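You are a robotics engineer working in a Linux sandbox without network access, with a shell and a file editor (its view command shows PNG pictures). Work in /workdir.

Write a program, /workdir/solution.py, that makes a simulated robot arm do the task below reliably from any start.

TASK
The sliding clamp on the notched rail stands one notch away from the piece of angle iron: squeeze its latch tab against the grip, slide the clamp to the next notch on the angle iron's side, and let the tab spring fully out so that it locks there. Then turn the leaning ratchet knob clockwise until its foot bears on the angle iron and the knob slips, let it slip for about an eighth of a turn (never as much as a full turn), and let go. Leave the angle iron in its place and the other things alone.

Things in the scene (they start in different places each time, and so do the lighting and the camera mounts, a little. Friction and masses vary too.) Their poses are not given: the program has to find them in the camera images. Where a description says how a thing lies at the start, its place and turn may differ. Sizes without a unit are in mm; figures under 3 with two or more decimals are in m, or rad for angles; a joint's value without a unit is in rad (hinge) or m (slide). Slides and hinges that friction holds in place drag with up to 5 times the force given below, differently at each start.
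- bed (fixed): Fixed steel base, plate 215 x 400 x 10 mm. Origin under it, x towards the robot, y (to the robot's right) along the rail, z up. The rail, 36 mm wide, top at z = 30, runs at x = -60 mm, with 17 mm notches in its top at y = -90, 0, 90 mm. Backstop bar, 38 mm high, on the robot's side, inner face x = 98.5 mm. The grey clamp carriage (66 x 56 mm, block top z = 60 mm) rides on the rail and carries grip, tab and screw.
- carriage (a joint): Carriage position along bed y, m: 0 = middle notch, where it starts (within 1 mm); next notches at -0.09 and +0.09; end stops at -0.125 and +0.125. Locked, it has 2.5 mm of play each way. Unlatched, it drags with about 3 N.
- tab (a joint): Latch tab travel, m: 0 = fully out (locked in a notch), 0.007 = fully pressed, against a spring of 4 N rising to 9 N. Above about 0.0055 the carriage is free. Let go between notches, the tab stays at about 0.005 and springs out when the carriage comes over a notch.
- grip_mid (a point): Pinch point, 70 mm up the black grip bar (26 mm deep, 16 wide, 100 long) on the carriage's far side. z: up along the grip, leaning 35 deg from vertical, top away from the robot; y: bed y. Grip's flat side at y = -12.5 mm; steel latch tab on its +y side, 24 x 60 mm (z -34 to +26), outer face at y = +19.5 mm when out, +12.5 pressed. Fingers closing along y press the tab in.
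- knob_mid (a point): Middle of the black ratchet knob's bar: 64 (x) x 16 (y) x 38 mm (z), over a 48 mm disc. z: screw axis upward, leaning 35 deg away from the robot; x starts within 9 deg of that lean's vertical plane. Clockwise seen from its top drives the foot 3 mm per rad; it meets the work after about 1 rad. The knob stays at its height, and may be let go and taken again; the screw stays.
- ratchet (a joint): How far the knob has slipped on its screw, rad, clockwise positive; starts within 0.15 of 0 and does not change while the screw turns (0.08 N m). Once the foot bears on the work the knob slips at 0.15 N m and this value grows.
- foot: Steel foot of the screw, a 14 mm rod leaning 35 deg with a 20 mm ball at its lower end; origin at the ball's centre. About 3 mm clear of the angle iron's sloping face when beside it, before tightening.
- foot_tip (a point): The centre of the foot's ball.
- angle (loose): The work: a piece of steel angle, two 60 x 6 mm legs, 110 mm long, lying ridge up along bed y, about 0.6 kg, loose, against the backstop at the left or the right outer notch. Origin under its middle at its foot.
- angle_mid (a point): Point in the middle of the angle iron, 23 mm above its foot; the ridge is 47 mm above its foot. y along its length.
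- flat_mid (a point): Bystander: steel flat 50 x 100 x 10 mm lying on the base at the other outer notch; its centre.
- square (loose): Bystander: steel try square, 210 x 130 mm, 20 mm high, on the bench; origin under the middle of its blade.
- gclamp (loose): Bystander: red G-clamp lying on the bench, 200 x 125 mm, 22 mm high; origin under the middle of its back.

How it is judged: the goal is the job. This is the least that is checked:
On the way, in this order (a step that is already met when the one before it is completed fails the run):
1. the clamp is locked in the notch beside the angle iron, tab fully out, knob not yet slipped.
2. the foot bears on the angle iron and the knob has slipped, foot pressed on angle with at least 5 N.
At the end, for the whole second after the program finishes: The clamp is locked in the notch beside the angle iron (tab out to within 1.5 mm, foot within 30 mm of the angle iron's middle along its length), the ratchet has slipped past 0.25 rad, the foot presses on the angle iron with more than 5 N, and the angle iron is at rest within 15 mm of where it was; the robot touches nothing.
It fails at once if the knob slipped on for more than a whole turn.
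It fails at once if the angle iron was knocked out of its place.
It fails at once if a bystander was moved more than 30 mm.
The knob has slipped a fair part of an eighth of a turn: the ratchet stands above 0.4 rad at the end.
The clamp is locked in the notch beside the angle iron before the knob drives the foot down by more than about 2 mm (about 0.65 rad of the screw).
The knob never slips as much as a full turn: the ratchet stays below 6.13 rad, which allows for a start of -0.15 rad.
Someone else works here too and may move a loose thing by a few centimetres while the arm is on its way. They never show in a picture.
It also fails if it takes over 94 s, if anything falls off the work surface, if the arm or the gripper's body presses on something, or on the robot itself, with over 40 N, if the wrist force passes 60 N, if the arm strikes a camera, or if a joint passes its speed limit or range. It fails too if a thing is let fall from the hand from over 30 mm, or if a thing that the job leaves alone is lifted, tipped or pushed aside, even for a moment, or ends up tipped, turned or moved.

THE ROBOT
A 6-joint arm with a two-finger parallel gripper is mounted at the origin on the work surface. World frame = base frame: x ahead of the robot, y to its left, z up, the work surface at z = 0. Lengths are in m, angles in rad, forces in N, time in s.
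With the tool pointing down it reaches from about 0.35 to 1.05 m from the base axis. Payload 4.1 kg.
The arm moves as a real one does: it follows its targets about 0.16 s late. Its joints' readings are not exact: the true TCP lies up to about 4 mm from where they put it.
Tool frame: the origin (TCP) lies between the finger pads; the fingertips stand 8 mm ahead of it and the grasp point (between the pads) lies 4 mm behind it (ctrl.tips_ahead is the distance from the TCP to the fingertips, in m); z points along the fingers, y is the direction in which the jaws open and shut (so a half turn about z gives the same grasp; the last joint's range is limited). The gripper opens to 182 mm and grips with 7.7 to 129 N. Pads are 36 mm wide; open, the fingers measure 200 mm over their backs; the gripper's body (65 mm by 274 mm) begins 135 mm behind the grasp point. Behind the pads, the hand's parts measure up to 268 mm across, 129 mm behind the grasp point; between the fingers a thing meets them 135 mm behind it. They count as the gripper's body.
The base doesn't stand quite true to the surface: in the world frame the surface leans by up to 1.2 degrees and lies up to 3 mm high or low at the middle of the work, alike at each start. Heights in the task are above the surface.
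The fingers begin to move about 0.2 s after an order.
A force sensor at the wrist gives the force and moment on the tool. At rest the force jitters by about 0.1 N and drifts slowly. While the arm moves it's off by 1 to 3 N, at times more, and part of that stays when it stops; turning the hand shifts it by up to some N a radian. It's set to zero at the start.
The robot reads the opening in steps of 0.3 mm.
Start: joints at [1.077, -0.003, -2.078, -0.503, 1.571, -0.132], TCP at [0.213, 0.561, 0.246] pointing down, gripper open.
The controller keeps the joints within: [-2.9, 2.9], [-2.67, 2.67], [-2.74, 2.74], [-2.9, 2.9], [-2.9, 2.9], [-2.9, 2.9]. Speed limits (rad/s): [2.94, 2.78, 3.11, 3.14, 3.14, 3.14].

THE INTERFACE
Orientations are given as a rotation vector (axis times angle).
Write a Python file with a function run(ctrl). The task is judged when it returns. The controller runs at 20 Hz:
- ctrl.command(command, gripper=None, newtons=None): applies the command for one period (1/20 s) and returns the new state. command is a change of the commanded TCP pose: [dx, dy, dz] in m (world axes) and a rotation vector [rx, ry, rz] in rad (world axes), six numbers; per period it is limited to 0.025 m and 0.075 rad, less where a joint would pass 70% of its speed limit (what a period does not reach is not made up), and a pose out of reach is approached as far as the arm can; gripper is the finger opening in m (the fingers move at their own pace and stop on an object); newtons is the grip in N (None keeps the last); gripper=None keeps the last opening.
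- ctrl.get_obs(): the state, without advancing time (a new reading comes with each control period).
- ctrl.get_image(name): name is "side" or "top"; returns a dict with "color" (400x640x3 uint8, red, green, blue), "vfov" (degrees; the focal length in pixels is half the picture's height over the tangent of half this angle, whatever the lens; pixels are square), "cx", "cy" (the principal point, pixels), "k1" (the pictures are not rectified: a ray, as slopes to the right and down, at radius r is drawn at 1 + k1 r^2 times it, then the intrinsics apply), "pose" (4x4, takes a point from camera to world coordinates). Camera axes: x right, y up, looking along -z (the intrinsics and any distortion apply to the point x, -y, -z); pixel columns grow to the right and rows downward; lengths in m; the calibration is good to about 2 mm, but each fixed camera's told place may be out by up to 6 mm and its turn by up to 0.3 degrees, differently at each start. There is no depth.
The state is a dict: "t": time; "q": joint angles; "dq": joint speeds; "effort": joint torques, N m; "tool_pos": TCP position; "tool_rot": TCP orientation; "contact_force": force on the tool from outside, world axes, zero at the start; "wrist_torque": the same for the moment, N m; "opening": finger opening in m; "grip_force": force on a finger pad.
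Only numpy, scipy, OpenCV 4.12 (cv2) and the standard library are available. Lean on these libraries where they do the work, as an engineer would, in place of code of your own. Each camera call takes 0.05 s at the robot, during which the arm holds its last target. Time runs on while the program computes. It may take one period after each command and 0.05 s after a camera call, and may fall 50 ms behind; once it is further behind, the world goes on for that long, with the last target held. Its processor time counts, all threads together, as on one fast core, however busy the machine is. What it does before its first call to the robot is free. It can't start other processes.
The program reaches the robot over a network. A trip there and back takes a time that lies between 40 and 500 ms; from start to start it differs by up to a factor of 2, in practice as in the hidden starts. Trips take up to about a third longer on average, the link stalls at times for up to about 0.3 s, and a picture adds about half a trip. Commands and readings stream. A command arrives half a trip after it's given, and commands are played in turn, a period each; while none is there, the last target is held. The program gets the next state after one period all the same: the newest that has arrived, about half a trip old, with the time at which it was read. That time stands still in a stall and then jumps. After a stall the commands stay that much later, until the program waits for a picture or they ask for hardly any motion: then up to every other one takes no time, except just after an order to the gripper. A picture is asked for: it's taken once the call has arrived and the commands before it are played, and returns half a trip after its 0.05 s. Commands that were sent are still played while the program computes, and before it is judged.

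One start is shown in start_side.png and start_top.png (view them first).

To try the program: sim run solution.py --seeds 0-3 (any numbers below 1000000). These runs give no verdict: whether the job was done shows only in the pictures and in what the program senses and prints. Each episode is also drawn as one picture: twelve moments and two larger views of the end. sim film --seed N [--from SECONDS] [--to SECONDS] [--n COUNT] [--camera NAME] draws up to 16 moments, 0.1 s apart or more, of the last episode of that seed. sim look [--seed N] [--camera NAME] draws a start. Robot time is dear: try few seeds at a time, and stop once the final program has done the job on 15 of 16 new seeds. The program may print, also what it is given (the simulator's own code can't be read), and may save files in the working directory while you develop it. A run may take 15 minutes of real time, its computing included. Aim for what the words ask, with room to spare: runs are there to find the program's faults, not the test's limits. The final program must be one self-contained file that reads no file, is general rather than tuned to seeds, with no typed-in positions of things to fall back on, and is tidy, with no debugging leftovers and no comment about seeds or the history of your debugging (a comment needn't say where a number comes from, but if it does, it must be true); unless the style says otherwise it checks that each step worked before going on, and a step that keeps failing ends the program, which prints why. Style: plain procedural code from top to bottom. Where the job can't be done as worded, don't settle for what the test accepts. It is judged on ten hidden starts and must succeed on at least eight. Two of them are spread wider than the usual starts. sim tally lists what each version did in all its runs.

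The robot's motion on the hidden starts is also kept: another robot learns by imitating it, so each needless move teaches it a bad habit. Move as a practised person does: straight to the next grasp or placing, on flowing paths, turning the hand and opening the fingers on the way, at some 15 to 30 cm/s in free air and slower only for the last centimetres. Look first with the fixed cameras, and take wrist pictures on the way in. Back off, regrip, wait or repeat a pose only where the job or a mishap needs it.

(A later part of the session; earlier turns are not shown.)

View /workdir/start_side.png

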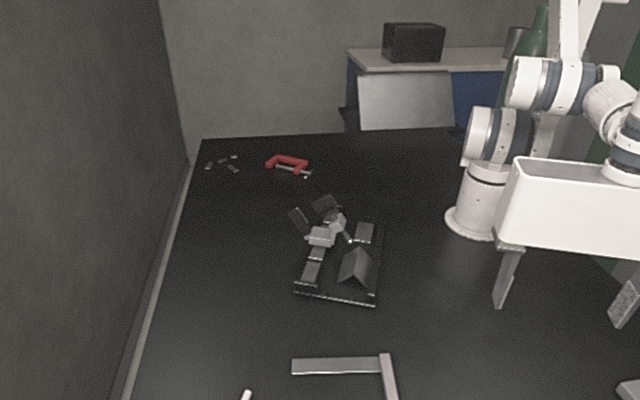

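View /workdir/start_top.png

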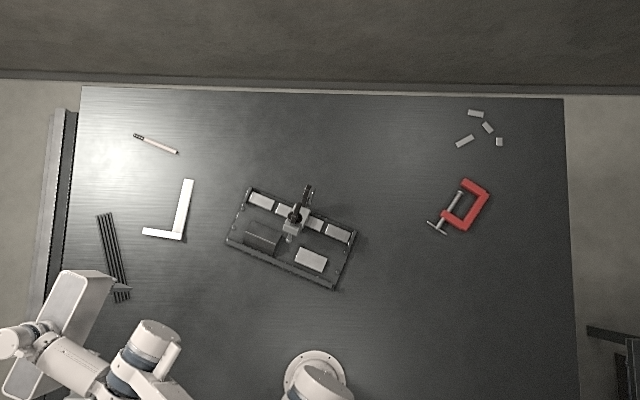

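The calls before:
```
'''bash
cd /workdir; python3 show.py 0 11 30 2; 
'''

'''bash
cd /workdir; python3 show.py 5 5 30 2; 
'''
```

```text
11.02 slide_t    0.0  -91.0    0.0 |   -0.6  -79.2   -1.6 |F  -8.6  -8.5  -1.7 |Mz 0.154 w 24.9 g 20.0 
11.11 slide_t    0.0  -94.7    0.0 |   -0.6  -79.2   -1.6 |F  -8.6  -8.6  -1.8 |Mz 0.140 w 24.9 g 20.0 
11.20 slide_t    0.0  -97.4    0.0 |   -0.5  -79.2   -1.6 |F  -7.5  -8.6  -1.6 |Mz 0.211 w 24.9 g 20.0 
11.32 slide_t    0.0  -98.9    0.0 |   -0.5  -79.6   -1.6 |F -12.2  10.3   4.1 |Mz 0.320 w 24.6 g 20.0 
11.41 w_slide    0.0 -101.2    0.0 |   -0.4  -81.1   -1.5 |F -17.4   9.2  -5.9 |Mz 0.333 w 24.6 g 20.0 
11.51 w_slide    0.0 -101.2    0.0 |   -0.5  -83.8   -1.5 |F  -3.5   9.1  -4.3 |Mz 0.441 w 24.6 g 20.0 
11.62 w_slide    0.0 -101.2    0.0 |   -0.5  -86.4   -1.5 |F   3.0   9.1  -3.4 |Mz 0.470 w 24.6 g 20.0 
11.72 w_slide    0.0 -101.2    0.0 |   -0.5  -88.3   -1.4 |F   1.8   9.1  -3.7 |Mz 0.459 w 24.6 g 20.0 
11.82 w_slide    0.0 -101.2    0.0 |   -0.5  -89.6   -1.4 |F   3.1   9.1  -2.9 |Mz 0.463 w 24.6 g 20.0 
11.91 w_slide    0.0 -101.2    0.0 |   -0.5  -90.3   -1.4 |F   1.2   8.8  -3.1 |Mz 0.452 w 24.6 g 20.0 
12.03 w_slide    0.0 -101.2    0.0 |   -0.5  -90.3   -1.4 |F   2.0   9.0  -3.3 |Mz 0.466 w 24.6 g 20.0 
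12.09 w_slide    0.0 -101.2    0.0 |   -0.5  -90.3   -1.4 |F   1.9   8.9  -3.1 |Mz 0.447 w 24.6 g 20.0 
12.21 w_slide    0.0 -101.2    0.0 |   -0.5  -90.3   -1.4 |F   2.1   9.0  -3.2 |Mz 0.455 w 24.6 g 20.0 
12.32 w_slide    0.0 -101.2    0.0 |   -0.5  -90.3   -1.4 |F   1.9   9.0  -3.2 |Mz 0.458 w 24.6 g 20.0 
12.41 push_in    0.0 -100.4    0.0 |   -0.5  -90.3   -1.4 |F   2.0   9.0  -3.3 |Mz 0.445 w 24.6 g 20.0 
12.51 push_in    0.0  -98.9    0.0 |   -0.5  -90.3   -1.4 |F   2.0   8.9  -3.2 |Mz 0.462 w 24.6 g 20.0 
12.61 push_in    0.0  -97.4    0.0 |   -0.5  -90.3   -1.4 |F   2.0   9.0  -3.1 |Mz 0.466 w 24.6 g 20.0 
12.70 push_in    0.0  -95.9    0.0 |   -0.5  -90.3   -1.4 |F   1.9   8.9  -3.2 |Mz 0.469 w 24.6 g 20.0 
12.82 push_in    0.0  -94.4    0.0 |   -0.5  -90.3   -1.5 |F  -2.6   8.6  -6.9 |Mz 0.115 w 27.8 g 4.3 
12.92 push_in    0.0  -92.9    0.0 |   -0.5  -90.3   -1.5 |F  -3.0   8.3  -6.8 |Mz 0.134 w 29.3 g 4.0 
12.98 push_in    0.0  -91.4    0.0 |   -0.5  -90.3   -1.5 |F  -3.0   8.2  -6.5 |Mz 0.121 w 29.6 g 4.0 
13.12 push_in    0.0  -89.9    0.0 |   -0.5  -90.3   -1.5 |F  -3.2   8.1  -6.5 |Mz 0.133 w 29.6 g 4.0 
13.22 push_in    0.0  -88.4    0.0 |   -0.5  -90.3   -1.5 |F  -3.1   8.1  -6.6 |Mz 0.119 w 29.6 g 4.0 
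13.31 push_in    0.0  -86.9    0.0 |   -0.5  -90.3   -1.5 |F  -2.5   8.2  -6.5 |Mz 0.108 w 29.6 g 4.0 
13.42 push_in    0.0  -85.4    0.0 |   -0.5  -90.3   -1.5 |F  -1.7   8.1  -6.6 |Mz 0.088 w 29.6 g 4.0 
13.51 push_in    0.0  -83.9    0.0 |   -0.5  -90.3   -1.5 |F  -0.9   7.2  -6.8 |Mz 0.078 w 29.6 g 3.9 
13.61 push_in    0.0  -82.4    0.0 |   -0.7  -89.2   -1.2 |F   4.1   7.3  -4.4 |Mz 0.011 w 29.6 g 3.6 
13.72 push_in    0.0  -80.9    0.0 |   -1.0  -88.0   -1.1 |F   6.7  -0.3  -1.2 |Mz 0.078 w 29.6 g 6.6 
13.82 push_in    0.0  -79.4    0.0 |   -0.9  -87.9   -1.1 |F  -8.0  -9.2  -3.6 |Mz -0.048 w 29.6 g 10.9 
13.93 w_do_jo    0.0  -79.4    0.0 |   -0.9  -86.9   -1.1 |F -13.0  -8.9  -2.2 |Mz -0.125 w 29.9 g 10.8 
14.01 w_do_jo    0.0  -79.4    0.0 |   -0.9  -86.6   -1.1 |F -14.5 -15.9  -3.8 |Mz -0.118 w 29.9 g 12.5 
14.10 w_do_jo    0.0  -79.4    0.0 |   -0.9  -86.6   -1.1 |F -17.0 -20.1  -4.1 |Mz -0.139 w 29.9 g 13.9 
14.22 w_do_jo    0.0  -79.4    0.0 |   -0.9  -86.5   -1.1 |F -18.3 -22.2  -4.4 |Mz -0.160 w 29.9 g 14.4 
14.32 w_do_jo    0.0  -79.4    0.0 |   -0.9  -84.0   -1.0 |F  -0.0  -0.0   0.5 |Mz -0.011 w 44.0 g 0.0 
14.42 glide      0.0  -79.4    1.2 |   -0.9  -82.4   -0.5 |F  -0.1   0.2   0.8 |Mz -0.003 w 49.3 g 0.0 
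14.50 glide      0.1  -79.4    6.7 |   -0.8  -81.4    0.2 |F   0.2  -0.1   0.8 |Mz 0.001 w 49.8 g 0.0 
14.62 glide      0.8  -79.5   18.2 |   -0.6  -80.7    0.9 |F   0.1   0.3   0.5 |Mz -0.005 w 50.0 g 0.0 
14.72 glide      3.4  -80.0   35.0 |   -0.2  -80.3    0.8 |F  -0.1   0.3   1.2 |Mz -0.002 w 50.0 g 0.0 
14.82 glide     10.2  -81.1   53.4 |    2.7  -79.5   -0.2 |F   0.6   0.2  -1.8 |Mz 0.006 w 44.8 g 0.0 
14.92 glide     23.6  -83.3   67.9 |    4.1  -79.7    8.2 |F  -0.4   0.9  -2.1 |Mz 0.006 w 44.0 g 0.0 
15.00 glide     42.3  -86.3   73.4 |    4.8  -80.3   23.4 |F  -0.2   0.5  -0.2 |Mz 0.002 w 44.0 g 0.0 
15.12 glide     61.7  -89.5   71.0 |    8.8  -81.1   44.5 |F   0.3  -0.5   1.7 |Mz 0.015 w 44.0 g 0.0 
15.22 glide     77.8  -92.1   61.5 |   15.8  -81.4   57.5 |F  -1.6  -0.2   0.7 |Mz -0.004 w 44.0 g 0.0 
15.30 glide     87.1  -93.6   47.6 |   26.4  -80.9   66.5 |F  -1.7   0.1  -2.6 |Mz 0.002 w 44.0 g 0.0 
15.39 glide     91.3  -94.3   34.1 |   40.6  -80.2   77.6 |F  -0.7   1.7   4.0 |Mz -0.001 w 44.0 g 0.0 
15.52 glide     92.9  -94.6   23.5 |   65.2  -80.9   74.2 |F   1.9   0.5   0.7 |Mz 0.011 w 44.0 g 0.0 
15.62 glide     93.4  -94.7   16.2 |   79.2  -82.7   63.0 |F   0.2  -0.4   2.6 |Mz -0.001 w 44.0 g 0.0 
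15.68 glide     93.5  -94.7   12.0 |   85.1  -83.9   54.0 |F   0.2  -0.2   0.9 |Mz 0.004 w 44.0 g 0.0 
15.82 glide     93.6  -94.7   10.2 |   91.0  -84.9   36.7 |F   0.4  -0.0   0.3 |Mz 0.014 w 44.0 g 0.0 
15.91 glide     93.6  -94.7    9.9 |   92.2  -85.6   27.6 |F  -0.2  -0.2   0.1 |Mz 0.002 w 44.0 g 0.0 
16.01 w_arriv   93.6  -94.7    9.9 |   92.6  -88.3   19.6 |F   0.9   0.1   0.6 |Mz -0.001 w 44.0 g 0.0 
16.12 w_arriv   93.6  -94.7    9.9 |   93.3  -91.4   13.6 |F   0.0  -0.1   0.1 |Mz 0.001 w 44.0 g 0.0 
16.22 w_arriv   93.6  -94.7    9.9 |   93.5  -93.1   11.7 |F   0.1   0.1   0.5 |Mz 0.000 w 44.0 g 0.0 
16.32 close_o   93.6  -94.7    9.9 |   93.6  -94.3   11.2 |F   0.3   0.1   0.4 |Mz 0.002 w 44.0 g 0.0 
16.40 close_o   93.6  -94.7    9.9 |   93.7  -94.7   11.1 |F   0.5   0.3   0.2 |Mz 0.009 w 44.0 g 0.0 
16.52 close_o   93.6  -94.7    9.9 |   93.8  -95.0   10.9 |F   0.2  -0.1   0.3 |Mz 0.006 w 44.0 g 0.0 
16.62 close_o   93.6  -94.7    9.9 |   93.8  -95.0   10.7 |F   0.1   0.1   0.3 |Mz 0.003 w 44.0 g 0.0 
16.73 close_o   93.6  -94.7    9.9 |   93.8  -95.1   10.6 |F   0.0  -0.1   0.2 |Mz -0.001 w 42.7 g 0.0 
16.82 close_o   93.6  -94.7    9.9 |   93.9  -95.1   10.6 |F  -0.0  -0.1   0.2 |Mz 0.024 w 40.3 g 0.0 
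16.92 close_o   93.6  -94.7    9.9 |   93.9  -95.1   10.6 |F   0.1   0.0   0.3 |Mz 0.015 w 35.6 g 0.0 
17.02 close_o   93.6  -94.7    9.9 |   93.9  -95.1   10.5 |F   0.1   0.1   0.3 |Mz 0.004 w 30.4 g 0.0 
17.10 close_o   93.6  -94.7    9.9 |   93.9  -95.1   10.5 |F   0.1  -0.3   0.4 |Mz -0.016 w 26.5 g 0.5 
17.22 close_o   93.6  -97.1    9.9 |   93.9  -94.8   10.5 |F   0.2   9.4   1.4 |Mz -0.128 w 20.7 g 4.5 
17.31 close_o   93.6  -99.5    9.9 |   93.9  -94.9   10.6 |F   0.2   6.2   1.6 |Mz -0.232 w 17.3 g 7.6 
17.42 close_o   93.6 -100.7    9.9 |   93.9  -94.9   10.6 |F   0.3   6.1   1.2 |Mz -0.237 w 17.3 g 8.0 
17.52 turn_kn   93.6  -99.5    9.9 |   93.9  -94.9   10.6 |F   0.3   6.1   1.3 |Mz -0.240 w 17.3 g 8.0 th 0.00 T -0.232 ax   93.6  -98.9
17.62 turn_kn   93.6  -98.3    9.9 |   94.0  -95.6   10.5 |F  -4.2   8.8   4.5 |Mz -0.205 w 17.3 g 7.9 th 0.00 T -0.203 ax   93.6  -97.5
17.72 turn_kn   93.6  -97.5    9.9 |   94.1  -96.8   10.5 |F  -5.5  15.6   5.3 |Mz -0.160 w 18.3 g 7.9 th 0.00 T -0.165 ax   93.6  -97.5
17.82 turn_kn   93.6  -97.4    9.9 |   94.1  -97.3   10.5 |F  -6.6  15.7   5.8 |Mz -0.148 w 19.4 g 7.8 th 0.00 T -0.134 ax   93.6  -97.4
17.92 turn_kn   93.6  -96.7    9.9 |   94.1  -97.3   10.5 |F  -7.7  15.6   5.8 |Mz -0.110 w 19.4 g 7.8 th 0.00 T -0.139 ax   93.6  -96.7
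18.02 turn_kn   93.6  -95.5    9.9 |   94.0  -97.3   10.5 |F  -9.7  16.2   3.8 |Mz -0.089 w 18.9 g 7.9 th 0.01 T -0.113 ax   93.6  -95.5
18.09 turn_kn   93.6  -95.2    9.9 |   93.8  -97.3   10.6 |F -11.9  16.7   1.8 |Mz 0.201 w 18.3 g 7.9 th 0.04 T 0.020 ax   93.6  -95.2
18.21 turn_kn   93.7  -95.2    9.9 |   93.8  -97.3   10.6 |F -13.5  18.3   0.5 |Mz 0.205 w 18.9 g 8.0 th 0.08 T 0.188 ax   93.7  -95.2
18.32 turn_kn   94.0  -95.1    9.9 |   93.8  -96.9   10.6 |F -11.1  18.7   1.5 |Mz 0.201 w 18.3 g 8.0 th 0.13 T 0.176 ax   94.0  -95.1
18.38 turn_kn   94.6  -95.0    9.9 |   93.8  -96.7   10.6 |F -10.3  18.6   2.1 |Mz 0.210 w 18.3 g 8.0 th 0.18 T 0.171 ax   94.6  -95.0
18.52 turn_kn   94.7  -95.0    9.9 |   93.7  -96.4   10.6 |F  -9.2  19.9   1.4 |Mz 0.209 w 18.1 g 8.0 th 0.18 T 0.176 ax   94.7  -95.0
18.59 turn_kn   95.7  -95.0    9.9 |   93.7  -96.3   10.6 |F  -8.5  20.1   1.5 |Mz 0.198 w 18.3 g 8.0 th 0.27 T 0.154 ax   95.7  -95.0
18.72 turn_kn   96.1  -95.0    9.9 |   93.7  -96.1   10.6 |F  -8.1  21.1   1.3 |Mz 0.200 w 18.3 g 8.0 th 0.31 T 0.152 ax   96.1  -95.0
18.82 turn_kn   96.6  -95.1    9.9 |   94.0  -95.8   10.5 |F  -9.4  21.7   1.8 |Mz 0.212 w 17.8 g 8.0 th 0.38 T 0.149 ax   96.6  -95.1
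18.93 turn_kn   96.9  -95.1    9.9 |   94.4  -95.5   10.6 |F  -8.0  23.1   0.9 |Mz 0.187 w 17.3 g 8.0 th 0.42 T 0.130 ax   96.9  -95.1
19.01 turn_kn   97.1  -95.1    9.9 |   94.9  -95.5   10.6 |F  -6.5  23.7  -0.3 |Mz 0.184 w 17.0 g 8.0 th 0.48 T 0.118 ax   97.1  -95.1
19.12 turn_kn   97.3  -95.2    9.9 |   95.5  -95.4   10.6 |F  -4.7  23.8   0.1 |Mz 0.159 w 16.5 g 8.0 th 0.52 T 0.115 ax   97.3  -95.2
19.20 turn_kn   97.4  -95.2    9.9 |   95.8  -95.3   10.6 |F  -3.6  24.1  -0.2 |Mz 0.133 w 16.2 g 8.0 th 0.57 T 0.098 ax   97.4  -95.2
19.32 turn_kn   97.6  -95.2    9.9 |   96.1  -95.3   10.6 |F  -3.7  24.8  -0.8 |Mz 0.138 w 16.0 g 8.0 th 0.63 T 0.108 ax   97.6  -95.2
19.38 turn_kn   97.7  -95.2    9.9 |   96.3  -95.3   10.6 |F  -3.0  24.1  -0.9 |Mz 0.116 w 16.0 g 8.0 th 0.67 T 0.095 ax   97.7  -95.2
19.52 turn_kn   97.7  -95.3    9.9 |   96.4  -95.3   10.7 |F  -3.6  24.0  -0.6 |Mz 0.123 w 16.0 g 8.0 th 0.72 T 0.098 ax   97.7  -95.3
19.61 turn_kn   97.7  -95.3    9.9 |   96.6  -95.3   10.7 |F  -3.0  22.8  -1.3 |Mz 0.120 w 16.0 g 8.0 th 0.78 T 0.084 ax   97.7  -95.3
19.72 turn_kn   97.7  -95.3    9.9 |   96.7  -95.3   10.7 |F  -1.4  23.4  -1.4 |Mz 0.115 w 16.0 g 8.0 th 0.82 T 0.098 ax   97.7  -95.3
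19.82 turn_kn   97.7  -95.3    9.9 |   96.7  -95.3   10.7 |F   0.5  23.8  -0.7 |Mz 0.095 w 16.0 g 8.0 th 0.87 T 0.090 ax   97.7  -95.3
19.91 turn_kn   97.8  -95.3    9.9 |   96.8  -95.3   10.7 |F   1.4  24.1  -0.7 |Mz 0.105 w 16.0 g 8.0 th 0.93 T 0.090 ax   97.8  -95.3
20.02 turn_kn   97.8  -95.3    9.9 |   96.8  -95.3   10.7 |F   3.8  23.7  -1.1 |Mz 0.103 w 16.0 g 8.0 th 0.98 T 0.075 ax   97.8  -95.3
20.11 turn_kn   97.8  -95.3    9.9 |   96.8  -95.3   10.7 |F   5.0  25.2  -0.5 |Mz 0.093 w 16.0 g 8.0 th 1.03 T 0.076 ax   97.8  -95.3
20.22 turn_kn   97.9  -95.3    9.9 |   96.8  -95.2   10.7 |F   7.9  26.2  -1.0 |Mz 0.083 w 16.0 g 8.0 th 1.08 T 0.061 ax   97.9  -95.3
20.30 turn_kn   97.9  -95.3    9.9 |   96.9  -95.2   10.7 |F   9.5  26.3  -1.1 |Mz 0.088 w 16.0 g 18.0 th 1.13 T 0.050 ax   97.9  -95.3
20.43 turn_kn   98.0  -95.4    9.9 |   96.9  -95.2   10.7 |F  12.0  27.4  -1.4 |Mz 0.079 w 16.0 g 18.0 th 1.18 T 0.034 ax   98.0  -95.4
20.52 turn_kn   98.0  -95.4    9.9 |   96.9  -95.2   10.7 |F  14.4  28.7  -1.7 |Mz 0.068 w 16.0 g 18.0 th 1.23 T 0.044 ax   98.0  -95.4
20.60 turn_kn   98.1  -95.4    9.9 |   97.0  -95.2   10.7 |F  12.0  27.7   0.0 |Mz 0.091 w 16.0 g 18.0 th 1.26 T 0.047 ax   98.1  -95.4
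20.72 turn_kn   98.1  -95.4    9.9 |   97.1  -95.2   10.7 |F  14.2  28.6  -1.5 |Mz 0.080 w 16.0 g 18.0 th 1.33 T 0.059 ax   98.1  -95.4
20.80 turn_kn   98.2  -95.5    9.9 |   97.1  -95.2   10.8 |F  16.4  29.1  -1.6 |Mz 0.078 w 16.0 g 18.0 th 1.38 T 0.043 ax   98.2  -95.5
20.88 turn_kn   98.2  -95.5    9.9 |   97.2  -95.2   10.7 |F  13.8  28.6  -0.8 |Mz 0.075 w 16.0 g 18.0 th 1.43 T 0.069 ax   98.2  -95.5
21.01 turn_kn   98.2  -95.5    9.9 |   97.3  -95.2   10.8 |F  16.7  28.6  -1.1 |Mz 0.098 w 16.0 g 18.0 th 1.48 T 0.065 ax   98.2  -95.5
21.10 turn_kn   98.2  -95.5    9.9 |   97.4  -95.1   10.7 |F  14.3  28.2   1.1 |Mz 0.144 w 16.0 g 18.0 th 1.53 T 0.083 ax   98.2  -95.5
21.22 turn_kn   98.2  -95.5    9.9 |   97.4  -95.2   10.8 |F  16.2  28.6   1.2 |Mz 0.163 w 16.0 g 18.0 th 1.58 T 0.117 ax   98.2  -95.5
21.32 turn_kn   98.2  -95.5    9.9 |   97.4  -95.2   10.8 |F  18.4  28.5   0.5 |Mz 0.191 w 16.0 g 18.1 th 1.63 T 0.149 ax   98.2  -95.5
21.43 turn_kn   98.2  -95.5    9.9 |   97.5  -95.2   10.8 |F  15.9  26.8   2.4 |Mz 0.258 w 16.0 g 18.0 th 1.68 T 0.204 ax   98.2  -95.5
21.51 turn_kn   98.2  -95.5    9.9 |   97.6  -95.2   10.8 |F  17.2  27.1   1.6 |Mz 0.295 w 16.0 g 18.1 th 1.73 T 0.241 ax   98.2  -95.5
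21.61 turn_kn   98.2  -95.5    9.9 |   97.6  -95.2   10.8 |F  18.1  26.4   2.0 |Mz 0.331 w 16.0 g 18.1 th 1.77 T 0.282 ax   98.2  -95.5
21.73 turn_kn   98.2  -95.5    9.9 |   97.6  -95.2   10.8 |F  20.1  26.4   3.1 |Mz 0.385 w 16.0 g 18.1 th 1.82 T 0.345 ax   98.2  -95.5
21.81 turn_kn   98.2  -95.5    9.9 |   97.6  -95.2   10.9 |F  20.0  25.4   3.2 |Mz 0.444 w 16.0 g 18.1 th 1.87 T 0.402 ax   98.2  -95.5
21.92 turn_kn   98.2  -95.5    9.9 |   97.6  -95.3   10.9 |F  21.0  24.6   3.8 |Mz 0.507 w 16.0 g 18.2 th 1.92 T 0.444 ax   98.2  -95.5
22.02 turn_kn   98.2  -95.5    9.9 |   97.6  -95.3   10.9 |F  21.7  24.1   4.1 |Mz 0.570 w 16.2 g 18.1 th 1.98 T 0.531 ax   98.2  -95.5
22.12 turn_kn   98.2  -95.5    9.9 |   97.6  -95.3   10.9 |F  20.6  22.8   4.4 |Mz 0.621 w 16.5 g 18.2 th 2.02 T 0.578 ax   98.2  -95.5
22.15 turn_kn   98.2  -95.5    9.9 |   97.6  -95.3   10.9 |F  20.9  22.3   4.4 |Mz 0.658 w 16.5 g 18.2 th 2.07 T 0.640 ax   98.2  -95.5
22.15 turn_kn   98.2  -95.5    9.9 |   97.6  -95.3   10.9 |F  20.9  22.3   4.4 |Mz 0.658 w 16.5 g 18.2 th 2.07 T 0.640 ax   98.2  -95.5
22.41 turn_kn   98.2  -95.5    9.9 |   97.6  -95.4   10.9 |F  21.4  18.6   4.1 |Mz 0.636 w 17.0 g 18.3 th 2.18 T 0.622 ax   98.2  -95.5
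22.51 turn_kn   98.2  -95.5    9.9 |   97.6  -95.4   10.9 |F  22.3  18.3   4.5 |Mz 0.651 w 17.0 g 18.3 th 2.21 T 0.634 ax   98.2  -95.5
22.62 turn_kn   98.2  -95.5    9.9 |   97.6  -95.4   10.9 |F  23.4  18.5   4.2 |Mz 0.647 w 17.0 g 18.3 th 2.24 T 0.643 ax   98.2  -95.5
22.71 turn_kn   98.2  -95.5    9.9 |   97.6  -95.5   10.9 |F  23.8  17.6   4.9 |Mz 0.629 w 17.0 g 18.3 th 2.27 T 0.628 ax   98.2  -95.5
22.81 turn_kn   98.2  -95.5    9.9 |   97.7  -95.5   10.9 |F  23.6  16.4   6.1 |Mz 0.656 w 17.0 g 18.3 th 2.32 T 0.632 ax   98.2  -95.5
22.93 turn_kn   98.2  -95.5    9.9 |   97.8  -95.5   10.9 |F  24.3  15.5   7.5 |Mz 0.649 w 17.0 g 18.3 th 2.37 T 0.641 ax   98.2  -95.5
23.00 turn_kn   98.2  -95.5    9.9 |   97.8  -95.5   10.9 |F  25.2  15.6   7.5 |Mz 0.630 w 17.0 g 18.3 th 2.41 T 0.641 ax   98.2  -95.5
23.11 turn_kn   98.2  -95.5    9.9 |   97.8  -95.5   10.9 |F  26.3  14.4   7.6 |Mz 0.645 w 17.0 g 18.3 th 2.47 T 0.634 ax   98.2  -95.5
23.22 turn_kn   98.2  -95.5    9.9 |   97.8  -95.5   10.9 |F  27.5  13.3   7.9 |Mz 0.634 w 17.0 g 18.3 th 2.52 T 0.637 ax   98.2  -95.5
23.32 turn_kn   98.2  -95.5    9.9 |   97.8  -95.5   10.9 |F  27.7  12.7   8.0 |Mz 0.640 w 16.8 g 18.3 th 2.55 T 0.643 ax   98.2  -95.5
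23.43 turn_kn   98.2  -95.5    9.9 |   97.8  -95.6   10.9 |F  28.0  12.7   8.2 |Mz 0.630 w 16.8 g 18.3 th 2.59 T 0.628 ax   98.2  -95.5
23.50 w_do_jo   98.2  -95.5    9.9 |   97.8  -95.6   10.9 |F  28.1  12.5   8.0 |Mz 0.642 w 16.8 g 18.3 
23.62 w_do_jo   98.2  -95.5    9.9 |   97.8  -95.6   10.9 |F  28.0  12.7   8.1 |Mz 0.637 w 16.8 g 18.3 
23.72 w_do_jo   98.2  -95.5    9.9 |   97.8  -95.6   10.9 |F  28.2  12.7   8.1 |Mz 0.632 w 16.8 g 18.3 
23.81 w_do_jo   98.2  -95.5    9.9 |   97.8  -95.6   10.9 |F  28.1  12.7   8.1 |Mz 0.631 w 16.8 g 18.2 
23.92 w_do_jo   98.2  -95.5    9.9 |   97.9  -97.3   10.9 |F   5.6   1.9   0.9 |Mz 0.009 w 27.0 g 0.0 
24.02 glide     98.2  -95.5   10.0 |   98.0  -97.8   10.9 |F   5.5   2.3  -0.3 |Mz 0.012 w 41.7 g 0.0 
24.06 glide     98.2  -95.5   12.3 |   98.0  -97.8   10.8 |F   5.4   2.6  -0.3 |Mz 0.017 w 43.0 g 0.0 
24.06 glide     98.2  -95.5   18.6 |   98.0  -97.8   10.8 |F   5.4   2.6  -0.3 |Mz 0.017 w 43.0 g 0.0 
24.32 glide     98.2  -95.5   29.3 |   99.1  -97.5   10.0 |F   5.6   2.9   0.7 |Mz 0.012 w 44.0 g 0.0 
24.40 glide     98.2  -95.5   42.3 |   99.4  -97.5    9.8 |F   5.4   2.9   0.5 |Mz 0.022 w 44.0 g 0.0 
24.52 glide     98.2  -95.5   54.5 |   99.8  -97.4    9.5 |F   5.7   3.0   0.7 |Mz 0.014 w 44.0 g 0.0 
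24.62 glide     98.2  -95.5   64.3 |  100.9  -97.3   10.0 |F   5.4   2.4  -0.7 |Mz 0.001 w 44.0 g 0.0 
24.73 glide     98.2  -95.5   71.6 |  101.2  -98.0   17.7 |F   6.9   2.8  -0.9 |Mz 0.005 w 44.0 g 0.0 
24.78 glide     98.2  -95.5   76.3 |  101.0  -98.6   23.8 |F   6.8   1.6  -0.5 |Mz 0.004 w 44.0 g 0.0 
24.91 glide     98.2  -95.5   78.8 |   99.9  -98.5   39.2 |F   5.8   2.2  -0.1 |Mz 0.001 w 44.0 g 0.0 
25.00 glide     98.2  -95.5   79.7 |   99.5  -98.5   50.5 |F   5.7   3.3  -0.0 |Mz -0.000 w 44.0 g 0.0 
25.12 glide     98.2  -95.5   79.9 |   99.3  -98.8   63.0 |F   5.5   2.6   0.3 |Mz -0.002 w 44.0 g 0.0 
25.23 w_arriv   98.2  -95.5   79.9 |   99.1  -98.6   71.4 |F   5.3   3.2   1.0 |Mz -0.007 w 44.0 g 0.0 
25.30 w_arriv   98.2  -95.5   79.9 |   98.9  -98.2   75.2 |F   5.9   2.8   0.6 |Mz -0.010 w 44.0 g 0.0 
25.41 w_arriv   98.2  -95.5   79.9 |   98.7  -97.8   78.5 |F   5.5   1.7   0.5 |Mz 0.004 w 44.0 g 0.0 
25.52 w_arriv   98.2  -95.5   79.9 |   98.6  -96.7   79.9 |F   5.5   2.8   0.4 |Mz 0.012 w 44.0 g 0.0
```

```text
 5.08 close_o    0.0    0.0    0.0 |    0.2    0.3    0.6 |F  -2.3   5.4  -0.6 |Mz 0.100 w 33.0 g 2.4 
 5.18 close_o    0.0   -2.2    0.0 |    0.1    0.0    0.5 |F   4.2  -9.1  -0.6 |Mz 0.273 w 28.3 g 12.2 
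 5.28 slide_t    0.0   -1.9    0.0 |    0.1    0.0    0.5 |F   4.1 -10.2  -0.1 |Mz 0.335 w 24.9 g 20.0 
 5.38 slide_t    0.0    0.2    0.0 |    0.1    0.0    0.5 |F   4.0 -10.2  -0.3 |Mz 0.338 w 24.9 g 20.0 
 5.48 slide_t    0.0    4.3    0.0 |    0.1    0.0    0.5 |F   3.9 -10.0  -0.5 |Mz 0.352 w 24.9 g 20.0 
 5.58 slide_t    0.0   10.3    0.0 |    0.1    0.0    0.5 |F   3.8 -10.1  -0.4 |Mz 0.333 w 24.9 g 20.0 
 5.67 slide_t    0.0   18.0    0.0 |    0.1    0.0    0.5 |F   3.9 -10.0  -0.5 |Mz 0.349 w 24.9 g 20.0 
 5.79 slide_t    0.0   26.8    0.0 |    0.1    0.0    0.5 |F   3.7 -11.0  -0.4 |Mz 0.346 w 24.9 g 20.0 
 5.89 slide_t    0.0   36.7    0.0 |    0.1    2.0    0.5 |F   2.6 -12.7   9.3 |Mz 0.252 w 24.9 g 20.0 
 5.98 slide_t    0.0   47.0    0.0 |    0.0    5.8    0.4 |F   5.3 -12.6  16.8 |Mz 0.303 w 24.9 g 20.0 
 6.08 slide_t    0.0   57.1    0.0 |   -0.1   11.2    0.3 |F   6.0 -12.9  26.0 |Mz 0.323 w 24.9 g 20.0 
 6.18 slide_t    0.0   66.6    0.0 |   -0.2   20.3    0.2 |F   3.6 -11.9  31.3 |Mz 0.292 w 24.9 g 20.0 
 6.29 slide_t    0.0   75.0    0.0 |   -0.3   30.5    0.2 |F   1.1 -13.1  29.3 |Mz 0.269 w 24.9 g 20.0 
 6.38 slide_t    0.0   82.1    0.0 |   -0.4   39.7    0.2 |F   0.0 -13.0  29.5 |Mz 0.251 w 24.9 g 20.0 
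 6.48 slide_t    0.0   87.4    0.0 |   -0.4   49.8    0.1 |F  -1.2 -11.6  29.2 |Mz 0.253 w 24.9 g 20.0 
 6.57 slide_t    0.0   90.5    0.0 |   -0.5   57.8    0.1 |F  -1.7 -11.8  28.8 |Mz 0.260 w 24.9 g 20.0 
 6.68 slide_t    0.0   91.6    0.0 |   -0.6   68.0    0.1 |F  -2.8 -12.3  28.8 |Mz 0.249 w 24.9 g 20.0 
 6.78 w_slide    0.0   91.6    0.0 |   -0.7   75.4    0.1 |F  -3.1 -11.7  27.8 |Mz 0.232 w 24.9 g 20.0 
 6.88 w_slide    0.0   91.6    0.0 |   -0.7   81.0    0.1 |F  -4.5 -11.9  27.8 |Mz 0.239 w 24.9 g 20.0 
 6.98 push_in    0.0   92.3    0.0 |   -0.8   84.7    0.0 |F  -4.5 -11.6  27.7 |Mz 0.227 w 24.9 g 20.0 
 7.07 push_in    0.0   93.8    0.0 |   -0.8   86.2    0.0 |F  -4.4 -11.5  27.7 |Mz 0.242 w 24.9 g 20.0 
 7.18 push_in    0.0   95.3    0.0 |   -0.8   86.7    0.0 |F  -4.6 -11.8  27.5 |Mz 0.227 w 24.9 g 20.0 
 7.28 push_in    0.0   96.8    0.0 |   -0.8   86.7    0.0 |F  -4.8 -11.6  27.4 |Mz 0.222 w 24.9 g 20.0 
 7.39 push_in    0.0   98.3    0.0 |   -0.8   86.9    0.1 |F  -6.9 -13.0  24.4 |Mz 0.174 w 24.9 g 20.0 
 7.48 push_in    0.0   99.8    0.0 |   -0.5   88.9   -0.5 |F  -3.1 -11.2  24.7 |Mz 0.201 w 28.8 g 12.3 
 7.58 push_in    0.0  101.3    0.0 |   -0.5   90.2   -0.8 |F  -1.8 -11.5  23.9 |Mz 0.189 w 29.6 g 12.0 
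 7.69 w_do_jo    0.0  101.3    0.0 |   -0.5   91.4   -0.9 |F  -0.3 -11.8  23.6 |Mz 0.197 w 29.9 g 12.0 
 7.79 w_do_jo    0.0  101.3    0.0 |   -0.5   92.9   -0.9 |F  -3.3 -11.6  23.4 |Mz 0.148 w 29.9 g 11.9 
 7.85 w_do_jo    0.0  101.3    0.0 |   -0.6   93.1   -0.9 |F   5.2 -25.3  27.3 |Mz 0.285 w 29.9 g 15.7 
 7.98 w_do_jo    0.0  101.3    0.0 |   -0.7   93.3   -1.0 |F  10.7 -33.3  29.8 |Mz 0.316 w 29.9 g 18.3 
 8.08 w_do_jo    0.0  101.3    0.0 |   -0.4   94.5   -1.3 |F  -2.0  -2.9   3.8 |Mz -0.035 w 32.8 g 2.0 
 8.18 glide      0.0  101.3    0.2 |    0.5   99.3   -2.7 |F  -0.1   0.2   1.0 |Mz -0.007 w 46.6 g 0.0 
 8.28 glide      0.0  101.3    3.3 |    0.6  100.4   -3.6 |F  -0.2  -0.3   0.3 |Mz -0.018 w 49.5 g 0.0 
 8.38 glide      0.3  101.3   11.7 |    0.1  101.0   -2.3 |F  -0.5  -0.2  -0.0 |Mz -0.012 w 50.0 g 0.0 
 8.47 glide      1.7  101.0   26.1 |   -0.2  101.3   -0.8 |F  -0.4  -0.6   0.6 |Mz -0.029 w 50.0 g 0.0 
 8.59 glide      6.2  100.1   44.3 |    0.1  101.5    0.3 |F  -0.6  -0.8   0.3 |Mz -0.027 w 50.0 g 0.0 
 8.68 glide     16.0   98.3   61.5 |    1.0  100.8    2.1 |F  -7.9 -16.3 -13.7 |Mz -0.032 w 45.3 g 7.8 
 8.78 glide     32.5   95.1   71.8 |    2.7  100.4    5.6 |F  -3.7 -17.9 -16.8 |Mz 0.083 w 44.3 g 8.8 
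 8.87 glide     52.0   91.3   73.0 |    4.7  100.4   14.6 |F  -2.7 -22.0 -20.9 |Mz 0.045 w 44.3 g 11.0 
 8.98 glide     70.2   87.8   67.3 |    8.4  100.6   30.5 |F  -3.6 -25.8 -23.4 |Mz -0.018 w 44.3 g 12.6 
 9.07 glide     83.1   85.4   55.0 |   14.3  101.4   44.4 |F  -1.0   1.5  -1.8 |Mz -0.040 w 44.3 g 0.0 
 9.17 glide     89.6   84.1   40.8 |   25.1  102.9   60.4 |F   0.2  -1.0   0.2 |Mz -0.019 w 44.0 g 0.0 
 9.28 glide     92.3   83.6   28.6 |   44.3  100.6   75.2 |F   0.3  -0.1   2.8 |Mz -0.013 w 44.0 g 0.0 
 9.39 glide     93.2   83.4   19.5 |   64.7   94.9   71.6 |F  -0.4  -0.3   1.9 |Mz -0.024 w 44.0 g 0.0 
 9.48 glide     93.5   83.4   13.8 |   78.4   89.9   60.8 |F   1.3  -0.7   0.5 |Mz -0.009 w 44.0 g 0.0 
 9.58 glide     93.6   83.4   10.9 |   86.4   86.1   47.8 |F   1.2  -0.8   0.6 |Mz -0.007 w 44.0 g 0.0 
 9.67 glide     93.6   83.4    9.9 |   89.7   83.8   37.2 |F   0.3  -0.7   0.7 |Mz -0.029 w 44.0 g 0.0 
 9.78 w_arriv   93.6   83.4    9.9 |   91.6   83.2   25.0 |F  -0.3   0.7   0.6 |Mz -0.026 w 44.0 g 0.0 
 9.88 w_arriv   93.6   83.4    9.9 |   92.4   83.1   17.9 |F  -0.0  -0.5  -0.1 |Mz -0.021 w 44.0 g 0.0 
 9.99 w_arriv   93.6   83.4    9.9 |   93.2   83.0   12.7 |F  -0.3  -0.2   0.1 |Mz -0.016 w 44.0 g 0.0 
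10.07 w_arriv   93.6   83.4    9.9 |   93.4   83.1   11.5 |F  -0.2  -0.1   0.3 |Mz -0.031 w 44.0 g 0.0 
10.18 w_arriv   93.6   83.4    9.9 |   93.4   83.2   11.3 |F  -0.6  -0.2   0.7 |Mz -0.019 w 44.0 g 0.0 
10.27 close_o   93.6   83.4    9.9 |   93.4   83.2   11.2 |F  -0.2  -0.1  -0.0 |Mz 0.003 w 44.0 g 0.0 
10.38 close_o   93.6   83.4    9.9 |   93.5   83.1   11.0 |F  -0.2  -0.0   0.1 |Mz 0.002 w 44.0 g 0.0 
10.48 close_o   93.6   83.4    9.9 |   93.6   83.1   10.8 |F  -0.2  -0.1   0.1 |Mz 0.000 w 44.0 g 0.0 
10.54 close_o   93.6   83.4    9.9 |   93.6   83.1   10.8 |F  -0.2  -0.2   0.2 |Mz -0.015 w 44.0 g 0.0 
10.68 close_o   93.6   83.4    9.9 |   93.7   83.1   10.7 |F  -0.2  -0.2   0.0 |Mz 0.003 w 42.4 g 0.0 
10.78 close_o   93.6   83.4    9.9 |   93.7   83.1   10.7 |F  -0.3  -0.0   0.2 |Mz -0.007 w 37.7 g 0.0 
10.89 close_o   93.6   83.4    9.9 |   93.7   83.1   10.7 |F  -0.5  -0.1  -0.1 |Mz -0.031 w 32.2 g 0.9 
10.97 close_o   93.6   81.0    9.9 |   93.8   84.6   10.8 |F  -3.7   9.7  -4.3 |Mz -0.053 w 28.6 g 4.3 
11.09 close_o   93.6   78.6    9.9 |   93.9   85.5   10.9 |F  -6.3  11.6  -7.2 |Mz -0.100 w 22.5 g 5.8 
11.18 close_o   93.6   76.2    9.9 |   94.0   85.7   10.9 |F  -7.2   7.3  -5.4 |Mz -0.168 w 19.4 g 7.9 
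11.28 close_o   93.6   74.2    9.9 |   94.0   85.8   10.9 |F  -7.0   6.8  -4.9 |Mz -0.144 w 19.4 g 7.6 
11.35 turn_kn   93.6   75.4    9.9 |   94.0   85.8   10.9 |F  -6.9   6.8  -4.6 |Mz -0.149 w 19.4 g 7.6 th 0.00 T -0.093 ax   93.6   78.0
11.49 turn_kn   93.6   76.6    9.9 |   94.2   85.7   10.8 |F -12.5   8.3  -3.5 |Mz -0.137 w 19.4 g 7.6 th 0.00 T -0.088 ax   93.6   78.0
11.57 turn_kn   93.6   77.8    9.9 |   94.4   85.7   10.8 |F -14.2   9.0  -2.8 |Mz -0.144 w 19.1 g 7.7 th 0.00 T -0.070 ax   93.6   79.6
11.68 turn_kn   93.6   79.0    9.9 |   94.6   85.6   10.9 |F -15.1   9.9  -3.3 |Mz -0.129 w 19.1 g 7.6 th 0.00 T -0.085 ax   93.6   82.5
11.78 turn_kn   93.6   80.2    9.9 |   94.6   85.6   10.9 |F -13.6   9.6  -3.4 |Mz -0.120 w 19.1 g 7.5 th 0.01 T -0.089 ax   93.6   83.2
11.88 turn_kn   93.7   81.4    9.9 |   94.6   85.6   10.9 |F  -9.9   9.6  -1.8 |Mz -0.106 w 18.3 g 7.6 th 0.02 T -0.076 ax   93.7   85.0
11.98 turn_kn   93.9   82.6    9.9 |   94.6   85.7   10.9 |F  -7.5   8.9  -0.8 |Mz -0.087 w 17.3 g 7.7 th 0.04 T -0.080 ax   93.9   85.7
12.08 turn_kn   94.2   83.8    9.9 |   94.6   85.7   10.9 |F  -9.1   9.3  -0.8 |Mz 0.151 w 16.0 g 8.0 th 0.09 T -0.058 ax   94.2   85.9
12.18 turn_kn   94.5   85.0    9.9 |   94.6   85.7   10.9 |F  -7.9  11.5  -0.3 |Mz 0.151 w 16.0 g 8.0 th 0.13 T 0.161 ax   94.5   86.0
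12.28 turn_kn   94.9   86.1    9.9 |   94.7   85.7   10.9 |F  -7.3  11.5  -0.7 |Mz 0.154 w 16.0 g 8.0 th 0.18 T 0.134 ax   94.9   86.1
12.38 turn_kn   95.1   86.1    9.9 |   94.7   85.7   10.9 |F  -6.3  11.7   0.3 |Mz 0.132 w 16.0 g 8.0 th 0.22 T 0.145 ax   95.1   86.1
12.46 turn_kn   95.3   86.1    9.9 |   94.7   85.7   10.9 |F  -5.7  11.3  -0.1 |Mz 0.131 w 16.0 g 8.0 th 0.27 T 0.120 ax   95.3   86.1
12.58 turn_kn   95.2   86.1    9.9 |   94.8   86.3   10.8 |F  -5.9  -0.9   6.0 |Mz 0.085 w 16.0 g 8.0 th 0.33 T 0.101 ax   95.2   86.1
12.68 turn_kn   95.0   86.1    9.9 |   94.8   86.5   10.8 |F  -5.5  -3.8   7.6 |Mz 0.062 w 16.0 g 8.0 th 0.38 T 0.084 ax   95.0   86.1
12.77 turn_kn   95.0   86.1    9.9 |   94.9   86.6   10.8 |F  -4.6  -3.6   8.6 |Mz 0.061 w 16.0 g 8.0 th 0.42 T 0.066 ax   95.0   86.1
12.88 turn_kn   95.2   86.1    9.9 |   94.9   86.8   10.7 |F  -3.0  -1.9   8.7 |Mz 0.052 w 16.0 g 8.0 th 0.47 T 0.081 ax   95.2   86.1
12.98 turn_kn   95.5   86.0    9.9 |   94.9   86.9   10.7 |F  -0.8  -0.7   9.0 |Mz 0.047 w 16.0 g 8.0 th 0.52 T 0.065 ax   95.5   86.0
13.08 turn_kn   95.8   86.0    9.9 |   95.0   87.0   10.7 |F   0.5   0.7   9.8 |Mz 0.059 w 16.0 g 8.0 th 0.58 T 0.059 ax   95.8   86.0
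13.18 turn_kn   96.1   85.9    9.9 |   95.0   87.1   10.7 |F   2.6   2.1   9.7 |Mz 0.070 w 16.0 g 8.0 th 0.63 T 0.056 ax   96.1   85.9
13.28 turn_kn   96.4   85.8    9.9 |   95.1   87.2   10.7 |F   3.9   3.1   8.7 |Mz 0.069 w 16.0 g 8.0 th 0.68 T 0.065 ax   96.4   85.8
13.38 turn_kn   96.6   85.8    9.9 |   95.2   87.3   10.9 |F   1.9   3.4  -0.5 |Mz 0.063 w 16.0 g 8.0 th 0.72 T 0.049 ax   96.6   85.8
13.47 turn_kn   96.8   85.7    9.9 |   95.3   87.4   10.9 |F   2.8   4.1  -3.5 |Mz 0.060 w 16.0 g 8.0 th 0.77 T 0.060 ax   96.8   85.7
13.58 turn_kn   97.0   85.7    9.9 |   95.4   87.5   11.0 |F   2.8   4.8  -8.7 |Mz 0.054 w 16.0 g 8.0 th 0.83 T 0.046 ax   97.0   85.7
13.68 turn_kn   97.1   85.6    9.9 |   95.7   87.6   10.9 |F  -0.2   7.7  -5.7 |Mz 0.060 w 16.0 g 8.0 th 0.88 T 0.054 ax   97.1   85.6
13.79 turn_kn   97.2   85.6    9.9 |   95.9   87.6   10.9 |F  -2.1   9.3  -6.3 |Mz 0.055 w 16.0 g 8.0 th 0.93 T 0.058 ax   97.2   85.6
13.89 turn_kn   97.3   85.6    9.9 |   96.0   87.7   11.0 |F  -2.2   9.1  -6.3 |Mz 0.054 w 16.0 g 8.0 th 0.97 T 0.050 ax   97.3   85.6
13.97 turn_kn   97.4   85.6    9.9 |   96.1   87.8   11.0 |F  -2.4   8.6  -6.5 |Mz 0.071 w 16.0 g 8.0 th 1.02 T 0.068 ax   97.4   85.6
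14.07 turn_kn   97.4   85.5    9.9 |   96.3   87.8   11.0 |F  -1.2  10.4  -7.5 |Mz 0.057 w 16.0 g 8.0 th 1.06 T 0.061 ax   97.4   85.5
14.19 turn_kn   97.5   85.5    9.9 |   96.4   87.9   11.0 |F   0.0   9.6  -6.6 |Mz 0.065 w 16.0 g 18.0 th 1.11 T 0.061 ax   97.5   85.5
14.28 turn_kn   97.5   85.5    9.9 |   96.5   88.0   11.0 |F   1.0   9.1  -6.5 |Mz 0.051 w 16.0 g 18.0 th 1.18 T 0.051 ax   97.5   85.5
14.38 turn_kn   97.6   85.5    9.9 |   96.6   88.0   11.0 |F   4.4  10.5  -6.5 |Mz 0.053 w 16.0 g 18.0 th 1.22 T 0.046 ax   97.6   85.5
14.47 turn_kn   97.6   85.4    9.9 |   96.7   88.1   11.0 |F   6.7   9.1  -5.7 |Mz 0.063 w 16.0 g 18.0 th 1.28 T 0.027 ax   97.6   85.4
14.57 turn_kn   97.7   85.4    9.9 |   96.8   88.1   11.0 |F   9.4  10.1  -5.2 |Mz 0.071 w 16.0 g 18.0 th 1.33 T 0.048 ax   97.7   85.4
14.68 turn_kn   97.7   85.4    9.9 |   96.9   88.2   11.0 |F  12.4   8.6  -4.6 |Mz 0.065 w 16.0 g 18.0 th 1.37 T 0.024 ax   97.7   85.4
14.78 turn_kn   97.8   85.4    9.9 |   97.0   88.2   11.0 |F  15.1   9.1  -4.6 |Mz 0.085 w 16.0 g 18.0 th 1.42 T 0.033 ax   97.8   85.4
14.88 turn_kn   97.9   85.3    9.9 |   97.1   88.2   11.0 |F  17.3   7.2  -3.8 |Mz 0.077 w 16.0 g 18.0 th 1.48 T 0.033 ax   97.9   85.3
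14.98 turn_kn   97.9   85.3    9.9 |   97.3   88.2   11.0 |F  16.3   8.6  -2.7 |Mz 0.100 w 16.0 g 18.0 th 1.52 T 0.028 ax   97.9   85.3
15.09 turn_kn   97.9   85.3    9.9 |   97.4   88.3   11.0 |F  17.1   6.6  -2.5 |Mz 0.133 w 16.0 g 18.0 th 1.58 T 0.058 ax   97.9   85.3
15.17 turn_kn   98.0   85.2    9.9 |   97.5   88.2   11.0 |F  18.5   7.3  -2.1 |Mz 0.144 w 16.0 g 18.0 th 1.62 T 0.062 ax   98.0   85.2
15.26 turn_kn   98.0   85.2    9.9 |   97.6   88.2   11.0 |F  19.7   7.1  -2.0 |Mz 0.175 w 16.0 g 18.0 th 1.67 T 0.100 ax   98.0   85.2
15.38 turn_kn   98.0   85.2    9.9 |   97.8   88.2   11.0 |F  20.3   7.4  -1.1 |Mz 0.236 w 16.0 g 18.0 th 1.69 T 0.113 ax   98.0   85.2
15.49 turn_kn   98.1   85.2    9.9 |   97.9   88.2   11.1 |F  22.8   7.3  -0.6 |Mz 0.284 w 16.0 g 18.0 th 1.77 T 0.196 ax   98.1   85.2
15.58 turn_kn   98.1   85.1    9.9 |   98.0   88.1   11.1 |F  22.8   7.1   0.0 |Mz 0.314 w 16.0 g 18.0 th 1.82 T 0.215 ax   98.1   85.1
15.66 turn_kn   98.1   85.1    9.9 |   98.1   88.1   11.1 |F  24.0   7.6   1.1 |Mz 0.346 w 16.0 g 18.0 th 1.86 T 0.257 ax   98.1   85.1
15.79 turn_kn   98.1   85.1    9.9 |   98.2   88.1   11.1 |F  25.5   6.4   2.4 |Mz 0.435 w 16.0 g 18.0 th 1.90 T 0.329 ax   98.1   85.1
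15.88 turn_kn   98.2   85.1    9.9 |   98.3   88.1   11.1 |F  26.8   5.6   3.3 |Mz 0.480 w 16.0 g 18.1 th 1.95 T 0.385 ax   98.2   85.1
15.98 turn_kn   98.2   85.1    9.9 |   98.4   88.0   11.2 |F  28.1   5.3   4.1 |Mz 0.530 w 16.0 g 18.1 th 2.01 T 0.439 ax   98.2   85.1
16.07 turn_kn   98.2   85.1    9.9 |   98.5   88.0   11.2 |F  28.9   4.5   5.1 |Mz 0.599 w 16.2 g 18.3 th 2.05 T 0.493 ax   98.2   85.1
16.18 turn_kn   98.2   85.1    9.9 |   98.6   88.0   11.2 |F  30.0   4.8   5.8 |Mz 0.648 w 16.2 g 18.3 th 2.08 T 0.528 ax   98.2   85.1
16.28 turn_kn   98.2   85.0    9.9 |   98.7   88.0   11.2 |F  31.2   4.7   7.0 |Mz 0.715 w 16.8 g 18.5 th 2.15 T 0.597 ax   98.2   85.0
16.37 turn_kn   98.2   85.0    9.9 |   98.8   87.9   11.2 |F  32.3   3.4   7.7 |Mz 0.706 w 16.8 g 18.5 th 2.20 T 0.597 ax   98.2   85.0
16.48 turn_kn   98.2   85.0    9.9 |   98.9   87.9   11.2 |F  33.5   2.4   9.2 |Mz 0.695 w 16.8 g 18.5 th 2.24 T 0.614 ax   98.2   85.0
16.58 turn_kn   98.2   85.0    9.9 |   99.0   87.8   11.2 |F  34.2  -0.2   9.6 |Mz 0.726 w 16.8 g 18.5 th 2.30 T 0.606 ax   98.2   85.0
16.68 turn_kn   98.2   85.0    9.9 |   99.1   87.7   11.2 |F  36.5  -0.8  11.1 |Mz 0.724 w 16.8 g 18.5 th 2.35 T 0.629 ax   98.2   85.0
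16.76 turn_kn   98.2   85.0    9.9 |   99.2   87.7   11.2 |F  38.4  -1.9  11.7 |Mz 0.692 w 16.8 g 18.6 th 2.40 T 0.625 ax   98.2   85.0
16.88 turn_kn   98.2   85.0    9.9 |   99.3   87.6   11.2 |F  38.9  -4.3  12.7 |Mz 0.721 w 16.8 g 18.6 th 2.45 T 0.599 ax   98.2   85.0
16.96 turn_kn   98.2   85.0    9.9 |   99.4   87.5   11.1 |F  39.3  -6.1  13.8 |Mz 0.723 w 17.0 g 18.6 th 2.49 T 0.620 ax   98.2   85.0
17.08 turn_kn   98.3   84.9    9.9 |   99.5   87.5   11.1 |F  40.4  -7.8  14.4 |Mz 0.711 w 17.0 g 18.7 th 2.55 T 0.601 ax   98.3   84.9
17.17 turn_kn   98.3   84.9    9.9 |   99.5   87.4   11.1 |F  40.0  -8.3  14.7 |Mz 0.738 w 17.0 g 18.7 th 2.58 T 0.598 ax   98.3   84.9
17.28 do_job    98.3   84.9    9.9 |   99.5   87.4   11.1 |F  40.1  -9.0  14.4 |Mz 0.735 w 17.0 g 18.7 
17.38 w_do_jo   98.3   84.9    9.9 |   99.5   87.4   11.1 |F  40.0  -9.2  14.3 |Mz 0.721 w 17.0 g 18.7 
17.48 w_do_jo   98.3   84.9    9.9 |   99.5   87.4   11.1 |F  39.6  -9.1  13.8 |Mz 0.745 w 17.0 g 18.7 
17.58 w_do_jo   98.3   84.9    9.9 |   99.5   87.4   11.1 |F  39.5  -9.1  13.7 |Mz 0.739 w 17.0 g 18.7 
17.68 w_do_jo   98.3   84.9    9.9 |   99.5   87.4   11.1 |F  39.5  -9.1  13.7 |Mz 0.739 w 17.0 g 18.7 
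17.78 w_do_jo   98.3   84.9    9.9 |   99.3   87.5   11.1 |F   0.8   1.6  -0.3 |Mz 0.019 w 30.7 g 0.0 
17.88 glide     98.3   84.9   10.8 |   99.3   87.5   11.2 |F   1.3   1.9   0.2 |Mz -0.001 w 42.4 g 0.0 
17.98 glide     98.3   84.9   14.9 |   99.2   87.1   11.2 |F   0.9   1.6  -0.3 |Mz 0.001 w 43.8 g 0.0 
18.09 glide     98.3   84.9   23.5 |   99.0   86.4   11.2 |F   1.2   2.2  -0.1 |Mz -0.009 w 44.0 g 0.0 
18.17 glide     98.3   84.9   35.7 |   98.9   86.1   11.2 |F   1.6   2.1  -0.2 |Mz -0.012 w 44.0 g 0.0 
18.27 glide     98.3   84.9   48.6 |   99.0   85.7   11.1 |F   1.3   2.1   0.6 |Mz -0.014 w 44.0 g 0.0 
18.38 glide     98.3   84.9   59.7 |  100.5   85.3   13.0 |F   1.8   1.4  -1.2 |Mz -0.006 w 44.0 g 0.0 
18.47 glide     98.3   84.9   68.3 |  100.3   86.3   20.2 |F   0.9   2.1  -0.5 |Mz -0.004 w 44.0 g 0.0 
18.57 glide     98.3   84.9   74.2 |   99.6   88.2   33.8 |F   0.7   2.1   0.1 |Mz 0.006 w 44.0 g 0.0 
18.68 glide     98.3   84.9   77.8 |   99.1   88.6   47.8 |F   1.5   1.7  -0.0 |Mz -0.003 w 44.0 g 0.0 
18.77 glide     98.3   84.9   79.4 |   98.9   88.5   58.2 |F   1.1   2.5   0.6 |Mz -0.009 w 44.0 g 0.0 
18.88 glide     98.3   84.9   79.8 |   98.7   87.6   67.2 |F   2.1   1.6   0.5 |Mz -0.018 w 44.0 g 0.0 
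18.99 w_arriv   98.3   84.9   79.9 |   98.4   86.2   74.5 |F   1.3   1.5   0.0 |Mz -0.006 w 44.0 g 0.0 
19.07 w_arriv   98.3   84.9   79.9 |   98.3   85.6   77.4 |F   1.9   1.4   0.3 |Mz -0.014 w 44.0 g 0.0 
19.18 w_arriv   98.3   84.9   79.9 |   98.3   85.0   79.6 |F   1.6   1.5   0.1 |Mz 0.006 w 44.0 g 0.0
```

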